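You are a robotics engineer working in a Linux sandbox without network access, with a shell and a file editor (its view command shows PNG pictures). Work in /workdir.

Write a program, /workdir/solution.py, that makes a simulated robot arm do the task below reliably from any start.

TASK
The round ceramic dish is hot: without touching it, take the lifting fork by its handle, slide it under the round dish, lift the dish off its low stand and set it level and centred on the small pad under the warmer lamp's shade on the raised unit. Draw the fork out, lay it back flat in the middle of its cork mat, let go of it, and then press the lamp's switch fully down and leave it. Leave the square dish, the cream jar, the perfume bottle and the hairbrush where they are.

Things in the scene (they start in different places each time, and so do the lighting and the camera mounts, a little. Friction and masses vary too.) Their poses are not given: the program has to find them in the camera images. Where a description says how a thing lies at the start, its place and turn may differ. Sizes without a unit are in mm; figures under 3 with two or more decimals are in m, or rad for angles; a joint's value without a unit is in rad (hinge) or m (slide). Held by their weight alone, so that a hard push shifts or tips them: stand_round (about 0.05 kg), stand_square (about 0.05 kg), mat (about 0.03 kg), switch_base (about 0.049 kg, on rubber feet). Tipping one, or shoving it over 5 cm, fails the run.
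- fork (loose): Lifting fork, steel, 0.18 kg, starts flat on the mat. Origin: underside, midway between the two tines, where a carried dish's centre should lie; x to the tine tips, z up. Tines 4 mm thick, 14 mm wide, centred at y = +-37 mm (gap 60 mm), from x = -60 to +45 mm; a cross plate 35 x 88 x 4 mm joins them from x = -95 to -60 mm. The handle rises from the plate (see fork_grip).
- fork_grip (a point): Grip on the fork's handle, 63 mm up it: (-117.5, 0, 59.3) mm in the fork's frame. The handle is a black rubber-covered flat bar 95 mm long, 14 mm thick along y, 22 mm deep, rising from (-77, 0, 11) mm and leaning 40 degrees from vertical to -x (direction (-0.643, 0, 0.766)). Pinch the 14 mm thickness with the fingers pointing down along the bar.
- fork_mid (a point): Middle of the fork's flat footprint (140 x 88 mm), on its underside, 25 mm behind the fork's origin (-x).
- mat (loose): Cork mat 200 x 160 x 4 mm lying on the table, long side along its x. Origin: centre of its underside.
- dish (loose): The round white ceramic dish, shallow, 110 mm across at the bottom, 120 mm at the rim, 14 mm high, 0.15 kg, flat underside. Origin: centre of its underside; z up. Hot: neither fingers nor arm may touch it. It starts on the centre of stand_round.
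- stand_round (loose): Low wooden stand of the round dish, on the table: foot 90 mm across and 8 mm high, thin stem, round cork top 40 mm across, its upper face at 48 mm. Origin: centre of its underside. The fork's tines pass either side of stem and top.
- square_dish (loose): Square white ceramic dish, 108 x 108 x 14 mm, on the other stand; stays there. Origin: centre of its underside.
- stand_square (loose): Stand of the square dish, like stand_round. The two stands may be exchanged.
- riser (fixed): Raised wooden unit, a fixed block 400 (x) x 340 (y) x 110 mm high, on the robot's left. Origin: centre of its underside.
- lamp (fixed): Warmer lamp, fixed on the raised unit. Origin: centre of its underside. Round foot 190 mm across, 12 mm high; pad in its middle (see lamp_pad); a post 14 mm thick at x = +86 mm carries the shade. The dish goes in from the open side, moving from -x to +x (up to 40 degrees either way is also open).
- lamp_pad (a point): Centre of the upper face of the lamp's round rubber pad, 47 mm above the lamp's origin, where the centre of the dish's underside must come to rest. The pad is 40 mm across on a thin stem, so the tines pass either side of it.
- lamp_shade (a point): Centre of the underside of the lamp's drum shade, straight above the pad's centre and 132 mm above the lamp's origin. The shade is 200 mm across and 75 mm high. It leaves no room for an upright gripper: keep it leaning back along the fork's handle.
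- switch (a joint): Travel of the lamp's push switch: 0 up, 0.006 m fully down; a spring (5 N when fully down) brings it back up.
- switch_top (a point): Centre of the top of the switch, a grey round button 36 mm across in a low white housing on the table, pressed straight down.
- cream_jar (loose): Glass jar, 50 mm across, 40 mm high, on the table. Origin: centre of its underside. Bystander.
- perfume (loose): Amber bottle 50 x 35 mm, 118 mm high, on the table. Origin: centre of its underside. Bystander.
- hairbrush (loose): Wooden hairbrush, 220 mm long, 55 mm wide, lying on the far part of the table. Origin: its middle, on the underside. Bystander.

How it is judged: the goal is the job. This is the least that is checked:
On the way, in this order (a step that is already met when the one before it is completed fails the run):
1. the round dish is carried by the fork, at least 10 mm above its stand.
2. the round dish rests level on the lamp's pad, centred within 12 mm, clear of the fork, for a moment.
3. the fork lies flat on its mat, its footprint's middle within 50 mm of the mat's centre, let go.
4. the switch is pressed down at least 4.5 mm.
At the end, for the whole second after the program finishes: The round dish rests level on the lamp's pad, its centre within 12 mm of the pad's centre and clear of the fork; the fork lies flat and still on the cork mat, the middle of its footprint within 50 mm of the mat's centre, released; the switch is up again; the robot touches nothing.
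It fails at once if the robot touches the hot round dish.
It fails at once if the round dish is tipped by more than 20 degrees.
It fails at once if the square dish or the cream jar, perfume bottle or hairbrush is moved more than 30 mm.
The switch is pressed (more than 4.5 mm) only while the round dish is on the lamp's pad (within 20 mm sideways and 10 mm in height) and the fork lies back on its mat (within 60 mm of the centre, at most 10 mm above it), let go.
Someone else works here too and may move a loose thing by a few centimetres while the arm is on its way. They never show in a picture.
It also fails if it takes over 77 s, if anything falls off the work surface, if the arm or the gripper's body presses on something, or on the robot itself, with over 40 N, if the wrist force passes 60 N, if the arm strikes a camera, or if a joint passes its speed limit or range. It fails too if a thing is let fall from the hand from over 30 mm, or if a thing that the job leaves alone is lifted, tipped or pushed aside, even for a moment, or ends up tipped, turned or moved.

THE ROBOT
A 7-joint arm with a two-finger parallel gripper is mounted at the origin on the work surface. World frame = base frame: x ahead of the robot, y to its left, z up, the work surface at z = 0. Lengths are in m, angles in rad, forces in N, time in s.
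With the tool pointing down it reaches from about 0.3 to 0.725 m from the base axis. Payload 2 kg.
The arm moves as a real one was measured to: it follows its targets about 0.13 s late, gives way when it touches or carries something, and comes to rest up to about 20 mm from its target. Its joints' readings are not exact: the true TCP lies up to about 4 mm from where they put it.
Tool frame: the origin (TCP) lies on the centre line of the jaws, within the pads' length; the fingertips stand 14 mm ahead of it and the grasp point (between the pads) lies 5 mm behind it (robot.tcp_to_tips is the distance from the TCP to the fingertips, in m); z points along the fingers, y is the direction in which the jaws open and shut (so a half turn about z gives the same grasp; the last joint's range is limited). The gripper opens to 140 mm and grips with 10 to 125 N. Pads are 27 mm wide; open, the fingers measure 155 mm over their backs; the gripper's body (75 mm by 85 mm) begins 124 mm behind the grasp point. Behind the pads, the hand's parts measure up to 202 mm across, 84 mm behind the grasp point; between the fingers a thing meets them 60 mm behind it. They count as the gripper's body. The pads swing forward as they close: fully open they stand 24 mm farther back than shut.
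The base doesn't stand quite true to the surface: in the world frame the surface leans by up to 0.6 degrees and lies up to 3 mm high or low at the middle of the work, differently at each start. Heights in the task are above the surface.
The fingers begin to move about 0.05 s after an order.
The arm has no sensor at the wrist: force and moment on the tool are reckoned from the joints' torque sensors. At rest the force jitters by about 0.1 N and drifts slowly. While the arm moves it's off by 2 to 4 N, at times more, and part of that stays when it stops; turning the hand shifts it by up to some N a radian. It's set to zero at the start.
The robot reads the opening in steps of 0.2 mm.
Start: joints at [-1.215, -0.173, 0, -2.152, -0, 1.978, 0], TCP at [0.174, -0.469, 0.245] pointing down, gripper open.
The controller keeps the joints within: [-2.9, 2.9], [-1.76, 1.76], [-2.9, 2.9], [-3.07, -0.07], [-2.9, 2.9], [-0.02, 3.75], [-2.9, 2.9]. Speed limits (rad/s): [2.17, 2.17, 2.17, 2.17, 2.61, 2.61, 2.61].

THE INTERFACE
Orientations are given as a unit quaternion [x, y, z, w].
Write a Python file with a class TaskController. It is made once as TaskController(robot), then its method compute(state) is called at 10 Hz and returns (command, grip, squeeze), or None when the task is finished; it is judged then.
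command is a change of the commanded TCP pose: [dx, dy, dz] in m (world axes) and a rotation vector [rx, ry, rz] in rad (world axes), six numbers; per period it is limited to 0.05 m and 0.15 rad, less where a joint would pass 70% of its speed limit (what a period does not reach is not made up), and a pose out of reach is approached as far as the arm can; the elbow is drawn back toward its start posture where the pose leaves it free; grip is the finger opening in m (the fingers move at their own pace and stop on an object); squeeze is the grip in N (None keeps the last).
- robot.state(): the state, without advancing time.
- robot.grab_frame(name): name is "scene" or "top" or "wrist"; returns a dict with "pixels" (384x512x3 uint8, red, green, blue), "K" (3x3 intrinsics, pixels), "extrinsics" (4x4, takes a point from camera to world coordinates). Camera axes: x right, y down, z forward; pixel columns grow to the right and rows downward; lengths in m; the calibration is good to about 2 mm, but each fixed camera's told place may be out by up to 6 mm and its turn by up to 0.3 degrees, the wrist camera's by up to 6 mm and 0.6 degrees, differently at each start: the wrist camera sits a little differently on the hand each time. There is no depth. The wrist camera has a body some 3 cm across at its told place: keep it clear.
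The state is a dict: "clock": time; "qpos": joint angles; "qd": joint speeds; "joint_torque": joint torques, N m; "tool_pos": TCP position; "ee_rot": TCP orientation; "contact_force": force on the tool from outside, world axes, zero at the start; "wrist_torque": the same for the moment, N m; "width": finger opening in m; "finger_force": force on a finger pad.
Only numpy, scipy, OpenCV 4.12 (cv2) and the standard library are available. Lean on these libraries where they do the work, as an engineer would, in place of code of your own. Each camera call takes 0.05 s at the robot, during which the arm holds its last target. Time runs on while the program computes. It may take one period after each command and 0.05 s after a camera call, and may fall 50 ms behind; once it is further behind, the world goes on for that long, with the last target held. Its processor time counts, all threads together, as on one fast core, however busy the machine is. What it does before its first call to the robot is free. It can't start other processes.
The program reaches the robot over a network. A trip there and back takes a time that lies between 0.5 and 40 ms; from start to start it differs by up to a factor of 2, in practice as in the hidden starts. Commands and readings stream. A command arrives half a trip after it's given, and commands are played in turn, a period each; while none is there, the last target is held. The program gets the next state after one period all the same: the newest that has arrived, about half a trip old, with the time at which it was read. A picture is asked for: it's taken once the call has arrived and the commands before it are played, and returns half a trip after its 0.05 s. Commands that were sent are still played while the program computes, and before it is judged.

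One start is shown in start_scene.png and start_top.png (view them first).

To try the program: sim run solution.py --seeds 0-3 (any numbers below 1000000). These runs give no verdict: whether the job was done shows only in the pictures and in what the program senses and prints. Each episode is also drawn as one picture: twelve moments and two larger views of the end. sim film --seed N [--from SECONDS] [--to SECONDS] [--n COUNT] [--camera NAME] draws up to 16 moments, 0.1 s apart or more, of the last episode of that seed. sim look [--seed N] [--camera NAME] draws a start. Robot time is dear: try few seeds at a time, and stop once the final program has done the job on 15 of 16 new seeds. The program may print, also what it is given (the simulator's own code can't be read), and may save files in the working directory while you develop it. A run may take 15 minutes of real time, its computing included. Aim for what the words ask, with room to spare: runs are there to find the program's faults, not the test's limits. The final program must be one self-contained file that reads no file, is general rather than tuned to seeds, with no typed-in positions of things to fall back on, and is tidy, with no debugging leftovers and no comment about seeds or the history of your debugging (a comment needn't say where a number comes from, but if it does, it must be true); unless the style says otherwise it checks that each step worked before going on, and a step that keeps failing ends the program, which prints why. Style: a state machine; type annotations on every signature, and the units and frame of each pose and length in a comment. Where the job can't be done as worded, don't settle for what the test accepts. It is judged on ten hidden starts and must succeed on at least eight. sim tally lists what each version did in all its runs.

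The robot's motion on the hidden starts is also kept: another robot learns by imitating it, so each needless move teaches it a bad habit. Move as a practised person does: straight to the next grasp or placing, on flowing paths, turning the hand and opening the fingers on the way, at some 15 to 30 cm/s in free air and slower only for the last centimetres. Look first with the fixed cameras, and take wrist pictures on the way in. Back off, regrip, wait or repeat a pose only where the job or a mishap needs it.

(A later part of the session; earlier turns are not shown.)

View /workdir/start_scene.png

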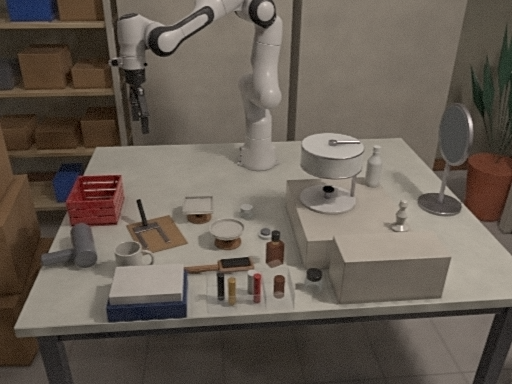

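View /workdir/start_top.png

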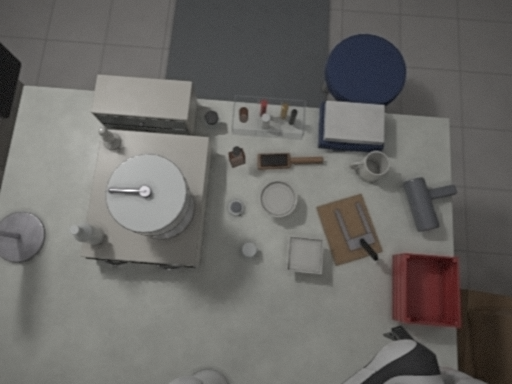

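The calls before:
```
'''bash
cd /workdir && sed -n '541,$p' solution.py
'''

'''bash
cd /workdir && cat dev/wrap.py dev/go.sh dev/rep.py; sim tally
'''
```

```text
            # Error along the path is mostly a matter of timing, and is left alone.
            error, way = difference(expected, self.tool) * LEVER, velocity * LEVER
            error = (error - way * (way @ error) / (way @ way + 0.03 ** 2)) / LEVER
            self.errors = [self.errors[1], error]
            self.trim = np.clip(self.trim + 0.22 * error, -0.03 / LEVER, 0.03 / LEVER)
        return self.trim + 0.35 * self.errors[1] + 0.3 * (self.errors[1] - self.errors[0])

    def lead(self, velocity: Array, acceleration: Array) -> Array:
        """How far the target must be ahead for the tool to move so (m, rad and s, world axes)."""
        frames = joint_frames(self.state["qpos"])
        tool, flange = jacobian(frames, self.tool), jacobian(frames, frames[6] @ pose(z=WRIST_TO_FLANGE))
        lumps = ((ELBOW_MASS, jacobian(frames[:3], frames[3])), (FOREARM_MASS, jacobian(frames[:4], frames[4])),
                 (FLANGE_MASS, flange))
        inertia = JOINT_INERTIA * np.eye(7) + sum(mass * rows[:3].T @ rows[:3] for mass, rows in lumps)
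        rates, rate_changes = (np.linalg.pinv(tool, rcond=0.02) @ np.c_[velocity, acceleration]).T
        torque = (JOINT_FRICTION * np.tanh(rates / 0.015) + inertia @ rate_changes
                  + (JOINT_DAMPER + flange.T @ FLANGE_DAMPER @ flange) @ rates)
        return tool @ np.linalg.solve(JOINT_SPRING + flange.T @ FLANGE_SPRING @ flange, torque)


# ------------------------------------------------------------------------------------------------
# Planning
# ------------------------------------------------------------------------------------------------

# The tool on the handle (m, fork frame): fingers down along the bar, wrist camera above them,
# and the TCP 5 mm past the grip point.
GRASP = displaced(pose(x=-0.1175, z=0.0593), np.array([0, 0, 0, 0, np.radians(140), 0])) @ pose(z=0.005)

FREE, LADEN, NEAR, CREEP = 0.28, 0.22, 0.13, 0.045      # m/s
HANDLE_GATE = 0.075     # m back along the handle, where the fingertips are clear of its end
DISH_GATE = 0.130       # m from the dish's centre, where the tines are clear of its rim
LAMP_GATE = 0.180       # m from the pad, where the wrist camera still sees it under the shade
DISH_DROP = 0.018       # m of the fork's underside below the dish's while it slides in or out
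PAD_GAP = 0.011         # m of the dish above the pad on the way in
OVER_DISHES = 0.100     # m above the table, for the fork's underside
OVER_BOTTLE = 0.160     # likewise
OPENING = 0.060         # m between the fingers as they pass the handle
SQUEEZE = 100.0         # N


def at_height(frame: Array, z: float) -> Array:
    """A pose moved straight up or down to height `z` (m, world)."""
    return pose(z=z - frame[2, 3]) @ frame


def heading(frame: Array, yaw: float) -> Array:
    """A level pose at the same place (m, world) with another yaw (rad)."""
    return pose(*frame[:3, 3], yaw)


def clearance(start: Array, end: Array, points: Array) -> float:
    """Least gap (m), seen from above, from points to the fork moving between two poses (m, world)."""
    change, gaps = difference(end, start), []
    for share in np.linspace(0, 1, 8):
        x, y, _ = transform(np.linalg.inv(displaced(start, share * change)), points).T
        gaps.append(np.hypot(np.maximum(np.abs(x + 0.040) - 0.085, 0), np.maximum(np.abs(y) - 0.044, 0)).min())
    return float(min(gaps))


def strain(fork: Array) -> float:
    """How far (m) a fork pose (m, world) puts the wrist outside its easy range from the base."""
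    radius = apart(fork @ GRASP @ pose(z=-WRIST_TO_TCP), pose())
    return max(0.36 - radius, radius - 0.69, 0.0)


def best_way_in(start: Array, target: Array, yaws: Array, gate: float, onward: float,
                obstacles: Array | None = None) -> float:
    """The yaw (rad) at which to bring the fork from `start` to `target` (m, world).

    It comes in straight over the last `gate` (m), and turns to the yaw `onward` afterwards.
    """
    def cost(yaw: float) -> float:
        inside = heading(target, yaw)
        outside = inside @ pose(x=-gate)
        turning = (yaw - yaw_of(start)) ** 2 + (yaw - onward) ** 2
        gap = 1.0 if obstacles is None else clearance(outside, inside, obstacles)
        return (apart(start, outside) + 0.05 * turning + 80 * max(strain(inside), strain(outside)) ** 2
                + 500 * max(0.04 - gap, 0.0) ** 2 + 200 * max(0.012 - gap, 0.0))

    return float(min(yaws, key=cost))


# ------------------------------------------------------------------------------------------------
# The state machine
# ------------------------------------------------------------------------------------------------


class State(Enum):
    SURVEY = auto()
    REACH_FORK = auto()
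    GRIP_FORK = auto()
    SLIDE_UNDER = auto()
    CARRY_DISH = auto()
    SET_DISH_DOWN = auto()
    CHECK_DISH = auto()
    RETURN_FORK = auto()
    LAY_FORK_DOWN = auto()
    REACH_SWITCH = auto()
    PRESS_SWITCH = auto()
    DONE = auto()


class Look(NamedTuple):
    """A wrist picture taken during a move."""
    where: float                        # m along the path; if negative, m before its end
    aim: Callable[[], Array | None]     # gives the move's last tool pose anew, or None if unseen


# Each state is a generator that yields once per period and returns the next state.
Step = Generator[None, None, State]
Move = Generator[None, None, bool]
TRIES = 3


class TaskController:
    def __init__(self, robot: Any) -> None:
        self.robot = robot
        self.arm = Arm(robot.state())
        self.opening = 0.140                        # m
        self.scene: Scene
        self.told_mount = np.eye(4)                 # wrist camera as told (m, tool frame)
        self.mount = np.eye(4)                      # and as measured (m, tool frame)
        self.hold = GRASP                           # the tool in the fork's frame (m)
        self.load: Array | None = None              # the carried dish in the fork's frame (m)
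        self.table = 0.0                            # height of the surface at the mat (m, world)
        self.way_in = 0.0                           # the fork's yaw at the dish or the lamp (rad)
        self.pad_seen = False                       # whether the wrist camera saw both pad and load
        self.fork_checked = False                   # whether it has been seen back on the mat
        self.tries: Counter[State] = Counter()
        self.machine = self.run()

    def compute(self, state: dict[str, Any]) -> tuple[Array, float, float] | None:
        self.arm.sense(state)
        try:
            next(self.machine)
        except StopIteration:
            return None
        return self.arm.command(), self.opening, SQUEEZE

    def run(self) -> Generator[None, None, None]:
        handlers: dict[State, Callable[[], Step]] = {
            State.SURVEY: self.look_around, State.REACH_FORK: self.reach_fork,
            State.GRIP_FORK: self.grip_fork, State.SLIDE_UNDER: self.slide_under,
            State.CARRY_DISH: self.carry_dish, State.SET_DISH_DOWN: self.set_dish_down,
            State.CHECK_DISH: self.check_dish,
            State.RETURN_FORK: self.return_fork, State.LAY_FORK_DOWN: self.lay_fork_down,
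            State.REACH_SWITCH: self.reach_switch, State.PRESS_SWITCH: self.press_switch}
        state = State.SURVEY
        try:
            while state is not State.DONE:
                state = yield from handlers[state]()
            print("Done: the dish is on the pad, the fork on its mat, and the switch was pressed.")
        except Failure as failure:
            print(f"Stopped in {state.name}: {failure}.")

    def retry(self, state: State, reason: str) -> State:
        """Go back to a state, unless it has failed too often."""
        self.tries[state] += 1
        if self.tries[state] >= TRIES:
            raise Failure(f"{reason} ({TRIES} tries)")
        print(f"Trying {state.name} again: {reason}.")
        return state

    # ---- States ----

    def look_around(self) -> Step:
        """Find everything with the fixed cameras, and measure the wrist camera's mount."""
        try:
            self.scene = survey(self.fixed_picture("top"), self.fixed_picture("scene"))
            self.measure_mount()
        except Failure as failure:
            yield
            return self.retry(State.SURVEY, str(failure))
        return State.REACH_FORK

    def reach_fork(self) -> Step:
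        """Swing in behind the handle and slide the open fingers down along it."""
        self.opening = OPENING
        goal = self.scene.fork @ GRASP
        route = [Waypoint(goal @ pose(z=-HANDLE_GATE - 0.035), FREE, 0.05),
                 Waypoint(goal @ pose(z=-0.015), NEAR), Waypoint(goal, CREEP)]
        looks = [Look(where, self.aim_at_fork) for where in (-0.19, -0.095, -0.035)]
        if not (yield from self.travel(route, looks, 0.055)):
            yield from self.travel([Waypoint(self.arm.reference @ pose(z=-HANDLE_GATE), NEAR)])
            return self.retry(State.REACH_FORK, "the fork moved or was not seen")
        yield from self.settle()
        return State.GRIP_FORK

    def grip_fork(self) -> Step:
        """Pinch the handle and see how the fork sits in the hand."""
        self.opening, self.arm.touching = 0.0, True
        yield
        self.follow_neighbours()
        yield from self.wait_until(lambda: self.arm.state["width"] < 0.016, 1.0)
        yield
        picture, tool = self.wrist_picture()
        fork, share = locate(picture, FORK, self.scene.fork, 0.02, 0.1)
        self.arm.touching = False
        if share < 0.35 or not 0.008 < self.arm.state["width"] < 0.017:
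            self.opening = OPENING
            yield from self.wait_until(lambda: self.arm.state["width"] > 0.04, 1.0)
            yield from self.travel([Waypoint(self.arm.reference @ pose(z=-HANDLE_GATE - 0.035), NEAR)])
            return self.retry(State.REACH_FORK, "the fingers did not close squarely on the handle")
        scene, self.hold = self.scene, np.linalg.inv(fork) @ tool
        self.table = fork[2, 3] - MAT_TOP
        scene.fork, scene.mat = fork, at_height(scene.mat, self.table)
        scene.dish = at_height(scene.dish, self.table + STAND_TOP)
        scene.lamp = at_height(scene.lamp, self.table + RISER_TOP)
        scene.switch = at_height(scene.switch, self.table)
        return State.SLIDE_UNDER

    def slide_under(self) -> Step:
        """Bring the tines under the dish from a side that is free."""
        scene, start = self.scene, self.fork_reference()
        self.choose_way_under()
        inside = heading(scene.dish, self.way_in) @ pose(z=-DISH_DROP)
        outside = inside @ pose(x=-DISH_GATE)
        obstacles = np.vstack([scene.bystanders(), transform(scene.dish, DISH_RIM.samples[0])])
        if clearance(start, outside, obstacles) > 0.02:
            way = [(at_height(start, inside[2, 3] + 0.005), NEAR, 0.03), (outside, LADEN, 0.04)]
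        else:
            way = [(at_height(start, OVER_DISHES), LADEN, 0.04),
                   (at_height(outside, OVER_DISHES), FREE, 0.04), (outside, LADEN, 0.025)]
        way += [(inside @ pose(x=-0.015), NEAR, 0.0), (inside, CREEP, 0.0)]
        looks = [Look(where, self.aim_under_dish) for where in (-0.22, -0.135, -0.075, -0.02)]
        if not (yield from self.travel(self.fork_route(way), looks, 0.07)):
            back = max(0.0, DISH_GATE - apart(self.fork_reference(), scene.dish))
            yield from self.travel(self.fork_route([(self.fork_reference() @ pose(x=-back), NEAR, 0.0)]))
            return self.retry(State.SLIDE_UNDER, "the dish moved or was not seen")
        yield from self.settle()
        return State.CARRY_DISH

    def carry_dish(self) -> Step:
        """Lift the dish, swing it to the lamp's open side and bring it in over the pad."""
        scene, start = self.scene, self.fork_reference()
        yaws = yaw_of(scene.lamp) + np.radians(np.arange(-25, 26, 5))
        self.way_in = best_way_in(start, scene.lamp, yaws, LAMP_GATE, yaw_of(scene.fork))
        inside = self.fork_over_pad()
        way, looks = [], []
        if start[2, 3] < OVER_DISHES:
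            way = [(start @ pose(z=DISH_DROP + 0.004), CREEP, 0.0),
                   (at_height(start, inside[2, 3]), LADEN, 0.05)]
            looks = [Look(0.06, self.aim_by_load)]
        way += [(inside @ pose(x=-LAMP_GATE), LADEN, 0.06), (inside @ pose(x=-0.02), NEAR, 0.0),
                (inside, CREEP, 0.0)]
        looks += [Look(-0.20, self.aim_at_pad), Look(-0.06, self.aim_at_shade)]
        if not (yield from self.travel(self.fork_route(way), looks, 0.07)):
            yield from self.travel(self.fork_route([(self.fork_over_pad() @ pose(x=-LAMP_GATE), NEAR, 0.0)]))
            return self.retry(State.CARRY_DISH, "the dish on the fork or the lamp's pad was not seen")
        yield from self.settle()
        return State.SET_DISH_DOWN

    def set_dish_down(self) -> Step:
        """Lower the tines past the pad, which takes the dish off them."""
        below = self.fork_reference() @ pose(z=TINE_TOP - PAD_GAP - DISH_DROP)
        yield from self.travel(self.fork_route([(below, 0.035, 0.0)]))
        if self.arm.error() > 0.008:
            yield from self.settle()
        if self.arm.error() > 0.008:
            raise Failure("the fork is held up under the dish")
        return State.CHECK_DISH

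    def check_dish(self) -> Step:
        """Compare the dish with the pad in the front camera, and lift it again if it is off."""
        picture, pad = self.fixed_picture("scene"), self.scene.pad_from_front
        dish, share = locate(picture, SHADED_DISH, pad, 0.025, height_doubt=0.0001)
        if share < 0.3:
            yield
            return self.retry(State.CHECK_DISH, "the dish is not seen on the pad")
        # Only across its line of sight does that camera measure well; the wrist camera saw the rest.
        across = np.cross([0, 0, 1], pad[:3, 3] - picture.camera[:3, 3])
        across /= np.linalg.norm(across)
        miss = across @ (dish - pad)[:3, 3]         # m
        if abs(miss) < 0.007:
            return State.RETURN_FORK
        again = self.retry(State.SET_DISH_DOWN, f"the dish is {1000 * abs(miss):.0f} mm off centre")
        self.scene.lamp = pose(*-miss * across) @ self.scene.lamp
        over = self.fork_over_pad()
        yield from self.travel(self.fork_route([(at_height(self.fork_reference(), over[2, 3]), CREEP, 0.0),
                                                (over, CREEP, 0.0)]))
        yield from self.settle()
        return again

    def return_fork(self) -> Step:
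        """Draw the fork out and bring it back over the middle of its mat."""
        start, goal = self.fork_reference(), self.fork_over_mat()
        way = []
        if apart(start, self.scene.lamp) < DISH_GATE:
            clear = at_height(start @ pose(x=-LAMP_GATE), OVER_BOTTLE)
            way = [(start @ pose(x=-0.02), 0.08, 0.0), (start @ pose(x=-0.12), 0.16, 0.02), (clear, LADEN, 0.06)]
        way += [(at_height(goal, OVER_DISHES + 0.02), FREE, 0.06), (goal @ pose(z=0.015), LADEN, 0.0),
                (goal, CREEP, 0.0)]
        looks = [Look(where, self.aim_at_mat) for where in (-0.17, -0.08)]
        if not (yield from self.travel(self.fork_route(way), looks, 0.04)):
            yield from self.travel(self.fork_route([(at_height(self.fork_reference(), OVER_DISHES), NEAR, 0.0)]))
            return self.retry(State.RETURN_FORK, "the mat moved or was not seen")
        return State.LAY_FORK_DOWN

    def lay_fork_down(self) -> Step:
        """Lower the fork until the mat takes its weight, then let go."""
        if not (yield from self.push_down(2.0, 0.025)):
            raise Failure("the fork did not meet the mat")
        self.scene.fork = self.arm.tool @ np.linalg.inv(self.hold)
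        self.opening, self.arm.touching = OPENING, True
        if not (yield from self.wait_until(lambda: self.arm.state["width"] > 0.025, 1.0)):
            raise Failure("the fingers did not open")
        self.arm.touching = False
        return State.REACH_SWITCH

    def reach_switch(self) -> Step:
        """Slide off the handle, check the fork, and come down over the button, fingers closing."""
        start, goal = self.arm.reference, self.tool_over_button()
        route, looks = [], []
        if not self.fork_checked:
            route = [Waypoint(start @ pose(z=-HANDLE_GATE - 0.04), LADEN, 0.04)]
            looks = [Look(0.05, self.check_fork)]
        route += [Waypoint(at_height(goal, OVER_BOTTLE), FREE, 0.07),
                  Waypoint(pose(z=0.02) @ goal, 0.17), Waypoint(goal, CREEP)]
        looks += [Look(-0.20, self.aim_at_button), Look(-0.10, self.aim_and_close)]
        if not (yield from self.travel(route, looks, 0.06)):
            self.opening = OPENING
            yield from self.travel([Waypoint(at_height(self.arm.reference, OVER_BOTTLE), NEAR)])
            return self.retry(State.REACH_SWITCH, "the switch moved or was not seen")
        if not self.fork_checked:
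            raise Failure("the fork was not seen lying in the middle of its mat")
        return State.PRESS_SWITCH

    def press_switch(self) -> Step:
        """Press until the force is well past the spring's 5 N, so the button is at its stop."""
        pressed = yield from self.push_down(8.0, 0.035)
        bottom = self.arm.tool[2, 3] - self.robot.tcp_to_tips - self.scene.switch[2, 3]    # m above the table
        yield from self.travel([Waypoint(pose(z=0.07) @ self.arm.reference, NEAR)])
        if not pressed or bottom > BUTTON_TOP + 0.005:
            return self.retry(State.REACH_SWITCH, "the button did not go down to its stop")
        return State.DONE

    # ---- Moves ----

    def travel(self, route: Sequence[Waypoint], looks: Sequence[Look] = (), gate: float = 0.0) -> Move:
        """Follow a route, easing it over to where each look on the way puts its end.

        A large correction is finished before the last `gate` (m).  Gives False, part way, if one
        comes later than that or if two looks in a row see nothing.
        """
        goal, path = route[-1].pose, timed_path(self.arm.reference, route)
        ticks = np.arange(len(path))
        spline = make_interp_spline(ticks, path, k=1)
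        along = np.r_[0, np.cumsum(np.linalg.norm(np.diff(path[:, :3], axis=0), axis=1))]     # m
        due = [(look.where if look.where >= 0 else along[-1] + look.where, look.aim) for look in looks]
        wanted = easing = shift = np.zeros(6)       # corrections of the goal (m, rad, world)
        tick, pace, unseen, pending, aim = 0.0, 1.0, 0, 0.0, None
        while tick < ticks[-1] or due or aim or pending > 0.001:
            left = along[-1] - np.interp(tick, ticks, along)
            if aim:
                seen, aim = aim(), None
                unseen = unseen + 1 if seen is None else 0
                wanted = wanted if seen is None else difference(seen, goal)
                if unseen > 1 or (left < gate and size(wanted - shift) > 0.018):
                    return False
            elif due and along[-1] - left >= due[0][0]:
                # The path runs on through the hold for the picture, which is taken next period.
                aim = due.pop(0)[1]
                self.arm.span = PERIOD + PICTURE_HOLD
            easing = easing + 0.55 * (wanted - easing)
            shift = shift + 0.55 * (easing - shift)
            pending = size(wanted - shift)
            pace = np.clip(pace + (-0.34 if pending > 0.010 and left < gate + 0.05 else 0.34), 0, 1)
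            tick = min(tick + pace * self.arm.span / PERIOD, ticks[-1])
            self.arm.reference = displaced(goal, shift) @ np.linalg.inv(goal) @ displaced(goal, spline(tick))
            yield
        return True

    def wait_until(self, condition: Callable[[], bool], limit: float) -> Move:
        """Hold still until the condition is met, for at most `limit` (s)."""
        for _ in range(round(limit / PERIOD)):
            if condition():
                return True
            yield
        return condition()

    def settle(self) -> Move:
        """Let the arm catch up with its reference."""
        return (yield from self.wait_until(lambda: self.arm.error() < 0.003, 0.6))

    def push_down(self, force: float, depth: float) -> Move:
        """Sink slowly, by at most `depth` (m), until something pushes back with `force` (N)."""
        free = self.arm.state["contact_force"][2]
        for _ in range(round(depth / 0.0025)):
            self.arm.reference = pose(z=-0.0025) @ self.arm.reference
            yield
            if self.arm.state["contact_force"][2] - free > force:
                return True
        return False

    # ---- Poses that the moves end at (m, world) ----

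    def fork_reference(self) -> Array:
        """Where the held fork is meant to be now."""
        return self.arm.reference @ np.linalg.inv(self.hold)

    def fork_route(self, way: Sequence[tuple[Array, float, float]]) -> list[Waypoint]:
        """The tool's waypoints for those of the held fork: pose, speed (m/s) and rounding (m)."""
        return [Waypoint(fork @ self.hold, speed, rounding) for fork, speed, rounding in way]

    def choose_way_under(self) -> None:
        """Pick the fork's yaw under the dish: clear of the bystanders, and toward the lamp."""
        scene, bystanders = self.scene, self.scene.bystanders()
        yaws = yaw_of(scene.fork) + np.radians(np.arange(-60, 91, 5))
        self.way_in = best_way_in(self.fork_reference(), scene.dish, yaws, DISH_GATE, yaw_of(scene.lamp),
                                  bystanders)
        inside = heading(scene.dish, self.way_in)
        if clearance(inside @ pose(x=-DISH_GATE), inside, bystanders) < 0.003:
            raise Failure("there is no free way under the dish")

    def fork_over_pad(self) -> Array:
        load = pose(z=TINE_TOP) if self.load is None else self.load
        return heading(self.scene.lamp, self.way_in) @ pose(z=PAD_TOP + PAD_GAP) @ np.linalg.inv(load)

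    def fork_over_mat(self) -> Array:
        turn = wrap(2 * (yaw_of(self.scene.mat) - yaw_of(self.scene.fork))) / 2
        middle = heading(self.scene.mat, yaw_of(self.scene.fork) + turn)
        return at_height(middle @ pose(x=-FORK_MID_X), self.table + MAT_TOP + 0.005)

    def tool_over_button(self) -> Array:
        """Pointing down, the jaws slanting to the raised unit and the camera on the far side."""
        x, y, z = self.scene.switch[:3, 3]
        yaw = np.arctan2(y, x) + np.radians(215)
        return pose(x, y, z + BUTTON_TOP + self.robot.tcp_to_tips + 0.005, yaw) @ FLIP

    # ---- Pictures ----

    def fixed_picture(self, name: str) -> Picture:
        frame = self.robot.grab_frame(name)
        return Picture(frame["pixels"], frame["K"], frame["extrinsics"])

    def wrist_picture(self) -> tuple[Picture, Array]:
        """A picture from the measured mount, and the tool's pose (m, world) when it was taken."""
        frame = self.robot.grab_frame("wrist")
        tool = frame["extrinsics"] @ np.linalg.inv(self.told_mount)
        return Picture(frame["pixels"], frame["K"], tool @ self.mount), tool

    def measure_mount(self) -> None:
        """Correct the wrist camera's told place by where it sees the open fingertips."""
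        picture = self.fixed_picture("wrist")
        self.told_mount = np.linalg.inv(self.arm.tool) @ picture.camera
        picture = picture.relative_to(self.arm.tool @ TIPS)
        tips, share = max((locate(picture, FINGERTIPS, pose(z=z), 0.012, cell=0.001, height_doubt=0.005)
                           for z in (-0.004, 0.0, 0.004)), key=lambda result: result[1])
        if share < 0.5:
            raise Failure("the wrist camera does not show the fingertips")
        self.mount = TIPS @ np.linalg.inv(tips) @ picture.camera

    def follow_neighbours(self) -> None:
        """See from above whether the dish, or what stands near it, has been moved."""
        top = self.fixed_picture("top")
        for name, outlines in (("dish", (DISH_WALL, DISH_RIM)), ("square", (SQUARE_WALL, SQUARE_RIM)),
                               ("jar", (JAR_LID, JAR_EDGE)), ("switch", (BUTTON, HOUSING))):
            known = getattr(self.scene, name)
            grid, yaws = Grid(known, 0.06), [yaw_of(known)]
            scores = sum(grid.match(top, outline, yaws) for outline in outlines)
            place, score = grid.best(scores, yaws)
            if score > max(1.0, grid.best(scores * (grid.distance(known) < 0.01), yaws)[1] + 0.4):
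                setattr(self.scene, name, place)

    def aim_at_fork(self) -> Array | None:
        picture, _ = self.wrist_picture()
        fork, share = locate(picture, FORK, self.scene.fork, 0.07, 0.4, cell=0.003)
        if share < 0.4:
            return None
        self.scene.fork = fork
        return fork @ GRASP

    def aim_under_dish(self) -> Array | None:
        picture, _ = self.wrist_picture()
        dish, share = locate(picture, DISH_RIM, self.scene.dish, 0.07, height_doubt=0.001)
        if share < 0.4:
            return None
        moved, self.scene.dish = apart(dish, self.scene.dish), dish
        if moved > 0.02:
            self.choose_way_under()
        return heading(dish, self.way_in) @ pose(z=-DISH_DROP) @ self.hold

    def measure_load(self, picture: Picture, tool: Array) -> None:
        """Find where the dish lies on the fork."""
        picture = picture.relative_to(tool @ np.linalg.inv(self.hold))
        dish, share = locate(picture, DISH_RIM, pose(z=TINE_TOP), 0.02, height_doubt=0.0005)
        if share > 0.4:
            self.load = heading(dish, 0.0)

    def aim_by_load(self) -> Array | None:
        self.measure_load(*self.wrist_picture())
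        return None if self.load is None else self.fork_over_pad() @ self.hold

    def aim_at_pad(self) -> Array | None:
        picture, tool = self.wrist_picture()
        self.measure_load(picture, tool)
        lamp, share = locate(picture, LAMP_PAD, self.scene.lamp, 0.03, height_doubt=0.0002)
        self.pad_seen = share > 0.4 and self.load is not None
        if not self.pad_seen:
            return None
        self.scene.lamp = heading(lamp, yaw_of(self.scene.lamp))
        return self.fork_over_pad() @ self.hold

    def aim_at_shade(self) -> Array | None:
        """Close in, the shade hides the pad but gives a second measure of the lamp's axis."""
        picture, _ = self.wrist_picture()
        lamp, share = locate(picture, SHADE_TOP, self.scene.lamp, 0.015, cell=0.001, height_doubt=0.003)
        if not self.pad_seen:
            return None
        if share > 0.5:
            self.scene.lamp = pose(*(lamp - self.scene.lamp)[:3, 3] / 2) @ self.scene.lamp
        return self.fork_over_pad() @ self.hold

    def aim_at_mat(self) -> Array | None:
        picture, _ = self.wrist_picture()
        mat, share = locate(picture, MAT, self.scene.mat, 0.07, 0.4, cell=0.004)
        if share < 0.25:
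            return None
        self.scene.mat = mat
        return self.fork_over_mat() @ self.hold

    def check_fork(self) -> Array | None:
        """See that the fork lies in the middle of the mat, at the mat's height."""
        picture, _ = self.wrist_picture()
        guess = heading(self.scene.fork, yaw_of(self.scene.fork))
        fork, share = locate(picture, FORK, guess, 0.03, 0.15, height_doubt=0.01)
        self.fork_checked = (share > 0.35 and abs(fork[2, 3] - self.table - MAT_TOP) < 0.008
                             and apart(fork @ pose(x=FORK_MID_X), self.scene.mat) < 0.03)
        return self.tool_over_button() if self.fork_checked else None

    def aim_at_button(self) -> Array | None:
        picture, _ = self.wrist_picture()
        switch, share = locate(picture, BUTTON, self.scene.switch, 0.06, height_doubt=0.001)
        if share < 0.35:
            return None
        self.scene.switch = switch
        return self.tool_over_button()

    def aim_and_close(self) -> Array | None:
        """The last look at the button, which the closing fingers then hide."""
        goal = self.aim_at_button()
        self.opening = 0.0
        return goal
```

```text


# ======== dev logging wrapper ========
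import pickle as _pk, time as _tm, inspect as _in
_L={'log':[],'pics':[],'loc':[]}
_locate=locate
def locate(picture,outlines,guess,*a,**k):
    F,q=_locate(picture,outlines,guess,*a,**k)
    who=_in.currentframe().f_back.f_code.co_name
    _L['loc'].append(dict(who=who,pic=len(_L['pics'])-1,cam=picture.camera,guess=guess,F=F,q=q,outs=[n for n,v in globals().items() if v is outlines],k=len(_L['log'])))
    return F,q
class _R:
    def __init__(s,r): s.r=r;s.tcp_to_tips=r.tcp_to_tips
    def state(s): return s.r.state()
    def grab_frame(s,n):
        f=s.r.grab_frame(n);_L['pics'].append(dict(f,name=n,k=len(_L['log'])));return f
_TC=TaskController
class TaskController(_TC):
    def __init__(s,r): super().__init__(_R(r))
    def compute(s,st):
        t=_tm.process_time()
        try: o=super().compute(st)
        except Exception:
            import traceback;traceback.print_exc();o=None
        g=s.machine.gi_yieldfrom
        _L['log'].append(dict(st,T=s.arm.tool,ref=s.arm.reference.copy(),trim=s.arm.trim,cmd=None if o is None else o[0],tag=g.__name__ if g else 'end',cpu=_tm.process_time()-t))
        if o is None:
            for n in('scene','top'): s.robot.grab_frame(n)
            _L.update(scene=vars(s.scene) if hasattr(s,'scene') else None,hold=s.hold,load=s.load,mount=s.mount,told=s.told_mount)
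            k=_tm.time_ns();_pk.dump(_L,open('/workdir/data/run_%d.pkl'%k,'wb'));print('FILE',k)
        return o
#!/bin/bash
cd /workdir; cat solution.py dev/wrap.py > dev/logged.py
sim run dev/logged.py --seeds $1 | tee /tmp/last.txt | grep -v FILE
awk '/^seed [0-9]+:/{s=$2; sub(":","",s)} /FILE/{system("mv data/run_" $2 ".pkl data/r" s ".pkl")}' /tmp/last.txt
import sys,pickle;sys.path.insert(0,'.')
from solution import *
import solution as S
np.set_printoptions(precision=1,suppress=True,linewidth=220,sign=' ',floatmode='fixed')
mode=sys.argv[1]
for s in sys.argv[2:]:
    L=pickle.load(open(f'data/r{s}.pkl','rb'));log=L['log'];print('== seed',s,'mount',(L['mount']-L['told'])[:3,3]*1e3,'hold',difference(L['hold'],GRASP)[:3]*1e3,np.degrees(difference(L['hold'],GRASP)[3:]),'cpu max %.2f'%max(l['cpu'] for l in log[2:]))
    if 't' in mode:
        for i,l in enumerate(log):
            v=(l['T']-log[max(i-1,0)]['T'])[:3,3];r=[log[max(i-j,0)]['ref'] for j in(2,2,3)];e=(r[0]*.3+r[1]*.4+r[2]*.3-l['T'])[:3,3]*1e3
            print(i,'%.2f'%l['clock'],l['tag'][:11],l['T'][:3,3]*1e3,'v%.0f'%(np.linalg.norm(v)/max(1e-3,l['clock']-log[max(i-1,0)]['clock'])*1e3),'e',e,'tr',l['trim'][:3]*1e3,'Fz%.1f w%.0f'%(l['contact_force'][2],l['width']*1e3))
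    Rf=np.array([l['ref'][:3,3] for l in log]);E={}
    for i,l in enumerate(log[4:],4):
        P=np.vstack([np.linspace(Rf[j-1],Rf[j],20) for j in range(max(1,i-5),i+1)]);E.setdefault(l['tag'],[]).append((np.linalg.norm(P-l['T'][:3,3],axis=1).min(),l['clock']))
    print('  off-path max mm @end time:',' '.join('%s %.1f@%.1f'%(k[:9],max(v)[0]*1e3,v[-1][1]) for k,v in E.items()))
    ims=[]
    for c in L['loc']:
        if 'l' in mode: print('  %3d %-14s'%(c['k'],c['who']),c['F'][:3,3]*1e3,'yaw %.1f q %.2f'%(np.degrees(yaw_of(c['F'])),c['q']),'moved',(c['F']-c['guess'])[:3,3]*1e3)
        f=L['pics'][c['pic']];p=Picture(f['pixels'],f['K'],c['cam']);o=[getattr(S,n) for n in c['outs']]
        U=np.vstack([p.project(transform(c['F'],x.silhouette(transform(np.linalg.inv(c['F']),c['cam'][:3,3]))[0])) for x in o])
        V=np.clip(U,0,[511,383]);m=(V.max(0)+V.min(0))/2;n=int(np.clip((V.max(0)-V.min(0)).max()+50,100,384));a=np.clip((m-n/2).astype(int),0,[512-n,384-n])
        im=cv2.resize(f['pixels'][a[1]:a[1]+n,a[0]:a[0]+n],(320,320),interpolation=cv2.INTER_CUBIC)
        for u in U[::3]: cv2.circle(im,tuple(np.rint(np.clip((u-a+.5)*320/n-.5,-9,999)).astype(int)),1,(255,0,0),-1)
        cv2.putText(im,'%s %.2f'%(c['who'],c['q']),(3,15),0,.5,(255,255,0),1);ims.append(im)
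    ims+=[ims[0]*0]*(-len(ims)%6);cv2.imwrite(f'pics/loc{s}.png',np.vstack([np.hstack(ims[i:i+6]) for i in range(0,len(ims),6)])[...,::-1])
version 1, dev/collect.py: 8 runs, on seeds 0-7; peak wrist force 0 N, highest fall 0 mm, largest shift of a thing to be left alone 0 mm
version 2, dev/collect.py: 16 runs, on seeds 8-23; peak wrist force 0 N, highest fall 0 mm, largest shift of a thing to be left alone 0 mm
version 3, dev/explore.py: 1 runs, on seeds 1; peak wrist force 24 N, highest fall 0 mm, largest shift of a thing to be left alone 0 mm
version 4, dev/logged.py: 1 runs, on seeds 4; peak wrist force 17 N, highest fall 0 mm, largest shift of a thing to be left alone 0 mm
version 5, dev/logged.py: 1 runs, on seeds 6; peak wrist force 15 N, highest fall 1 mm, largest shift of a thing to be left alone 0 mm
version 6, dev/logged.py: 4 runs, on seeds 3,9,14,17; peak wrist force 18 N, highest fall 0 mm, largest shift of a thing to be left alone 0 mm
version 7, dev/logged.py: 2 runs, on seeds 14,17; peak wrist force 14 N, highest fall 0 mm, largest shift of a thing to be left alone 0 mm
The program as it stands hasn't run.
```

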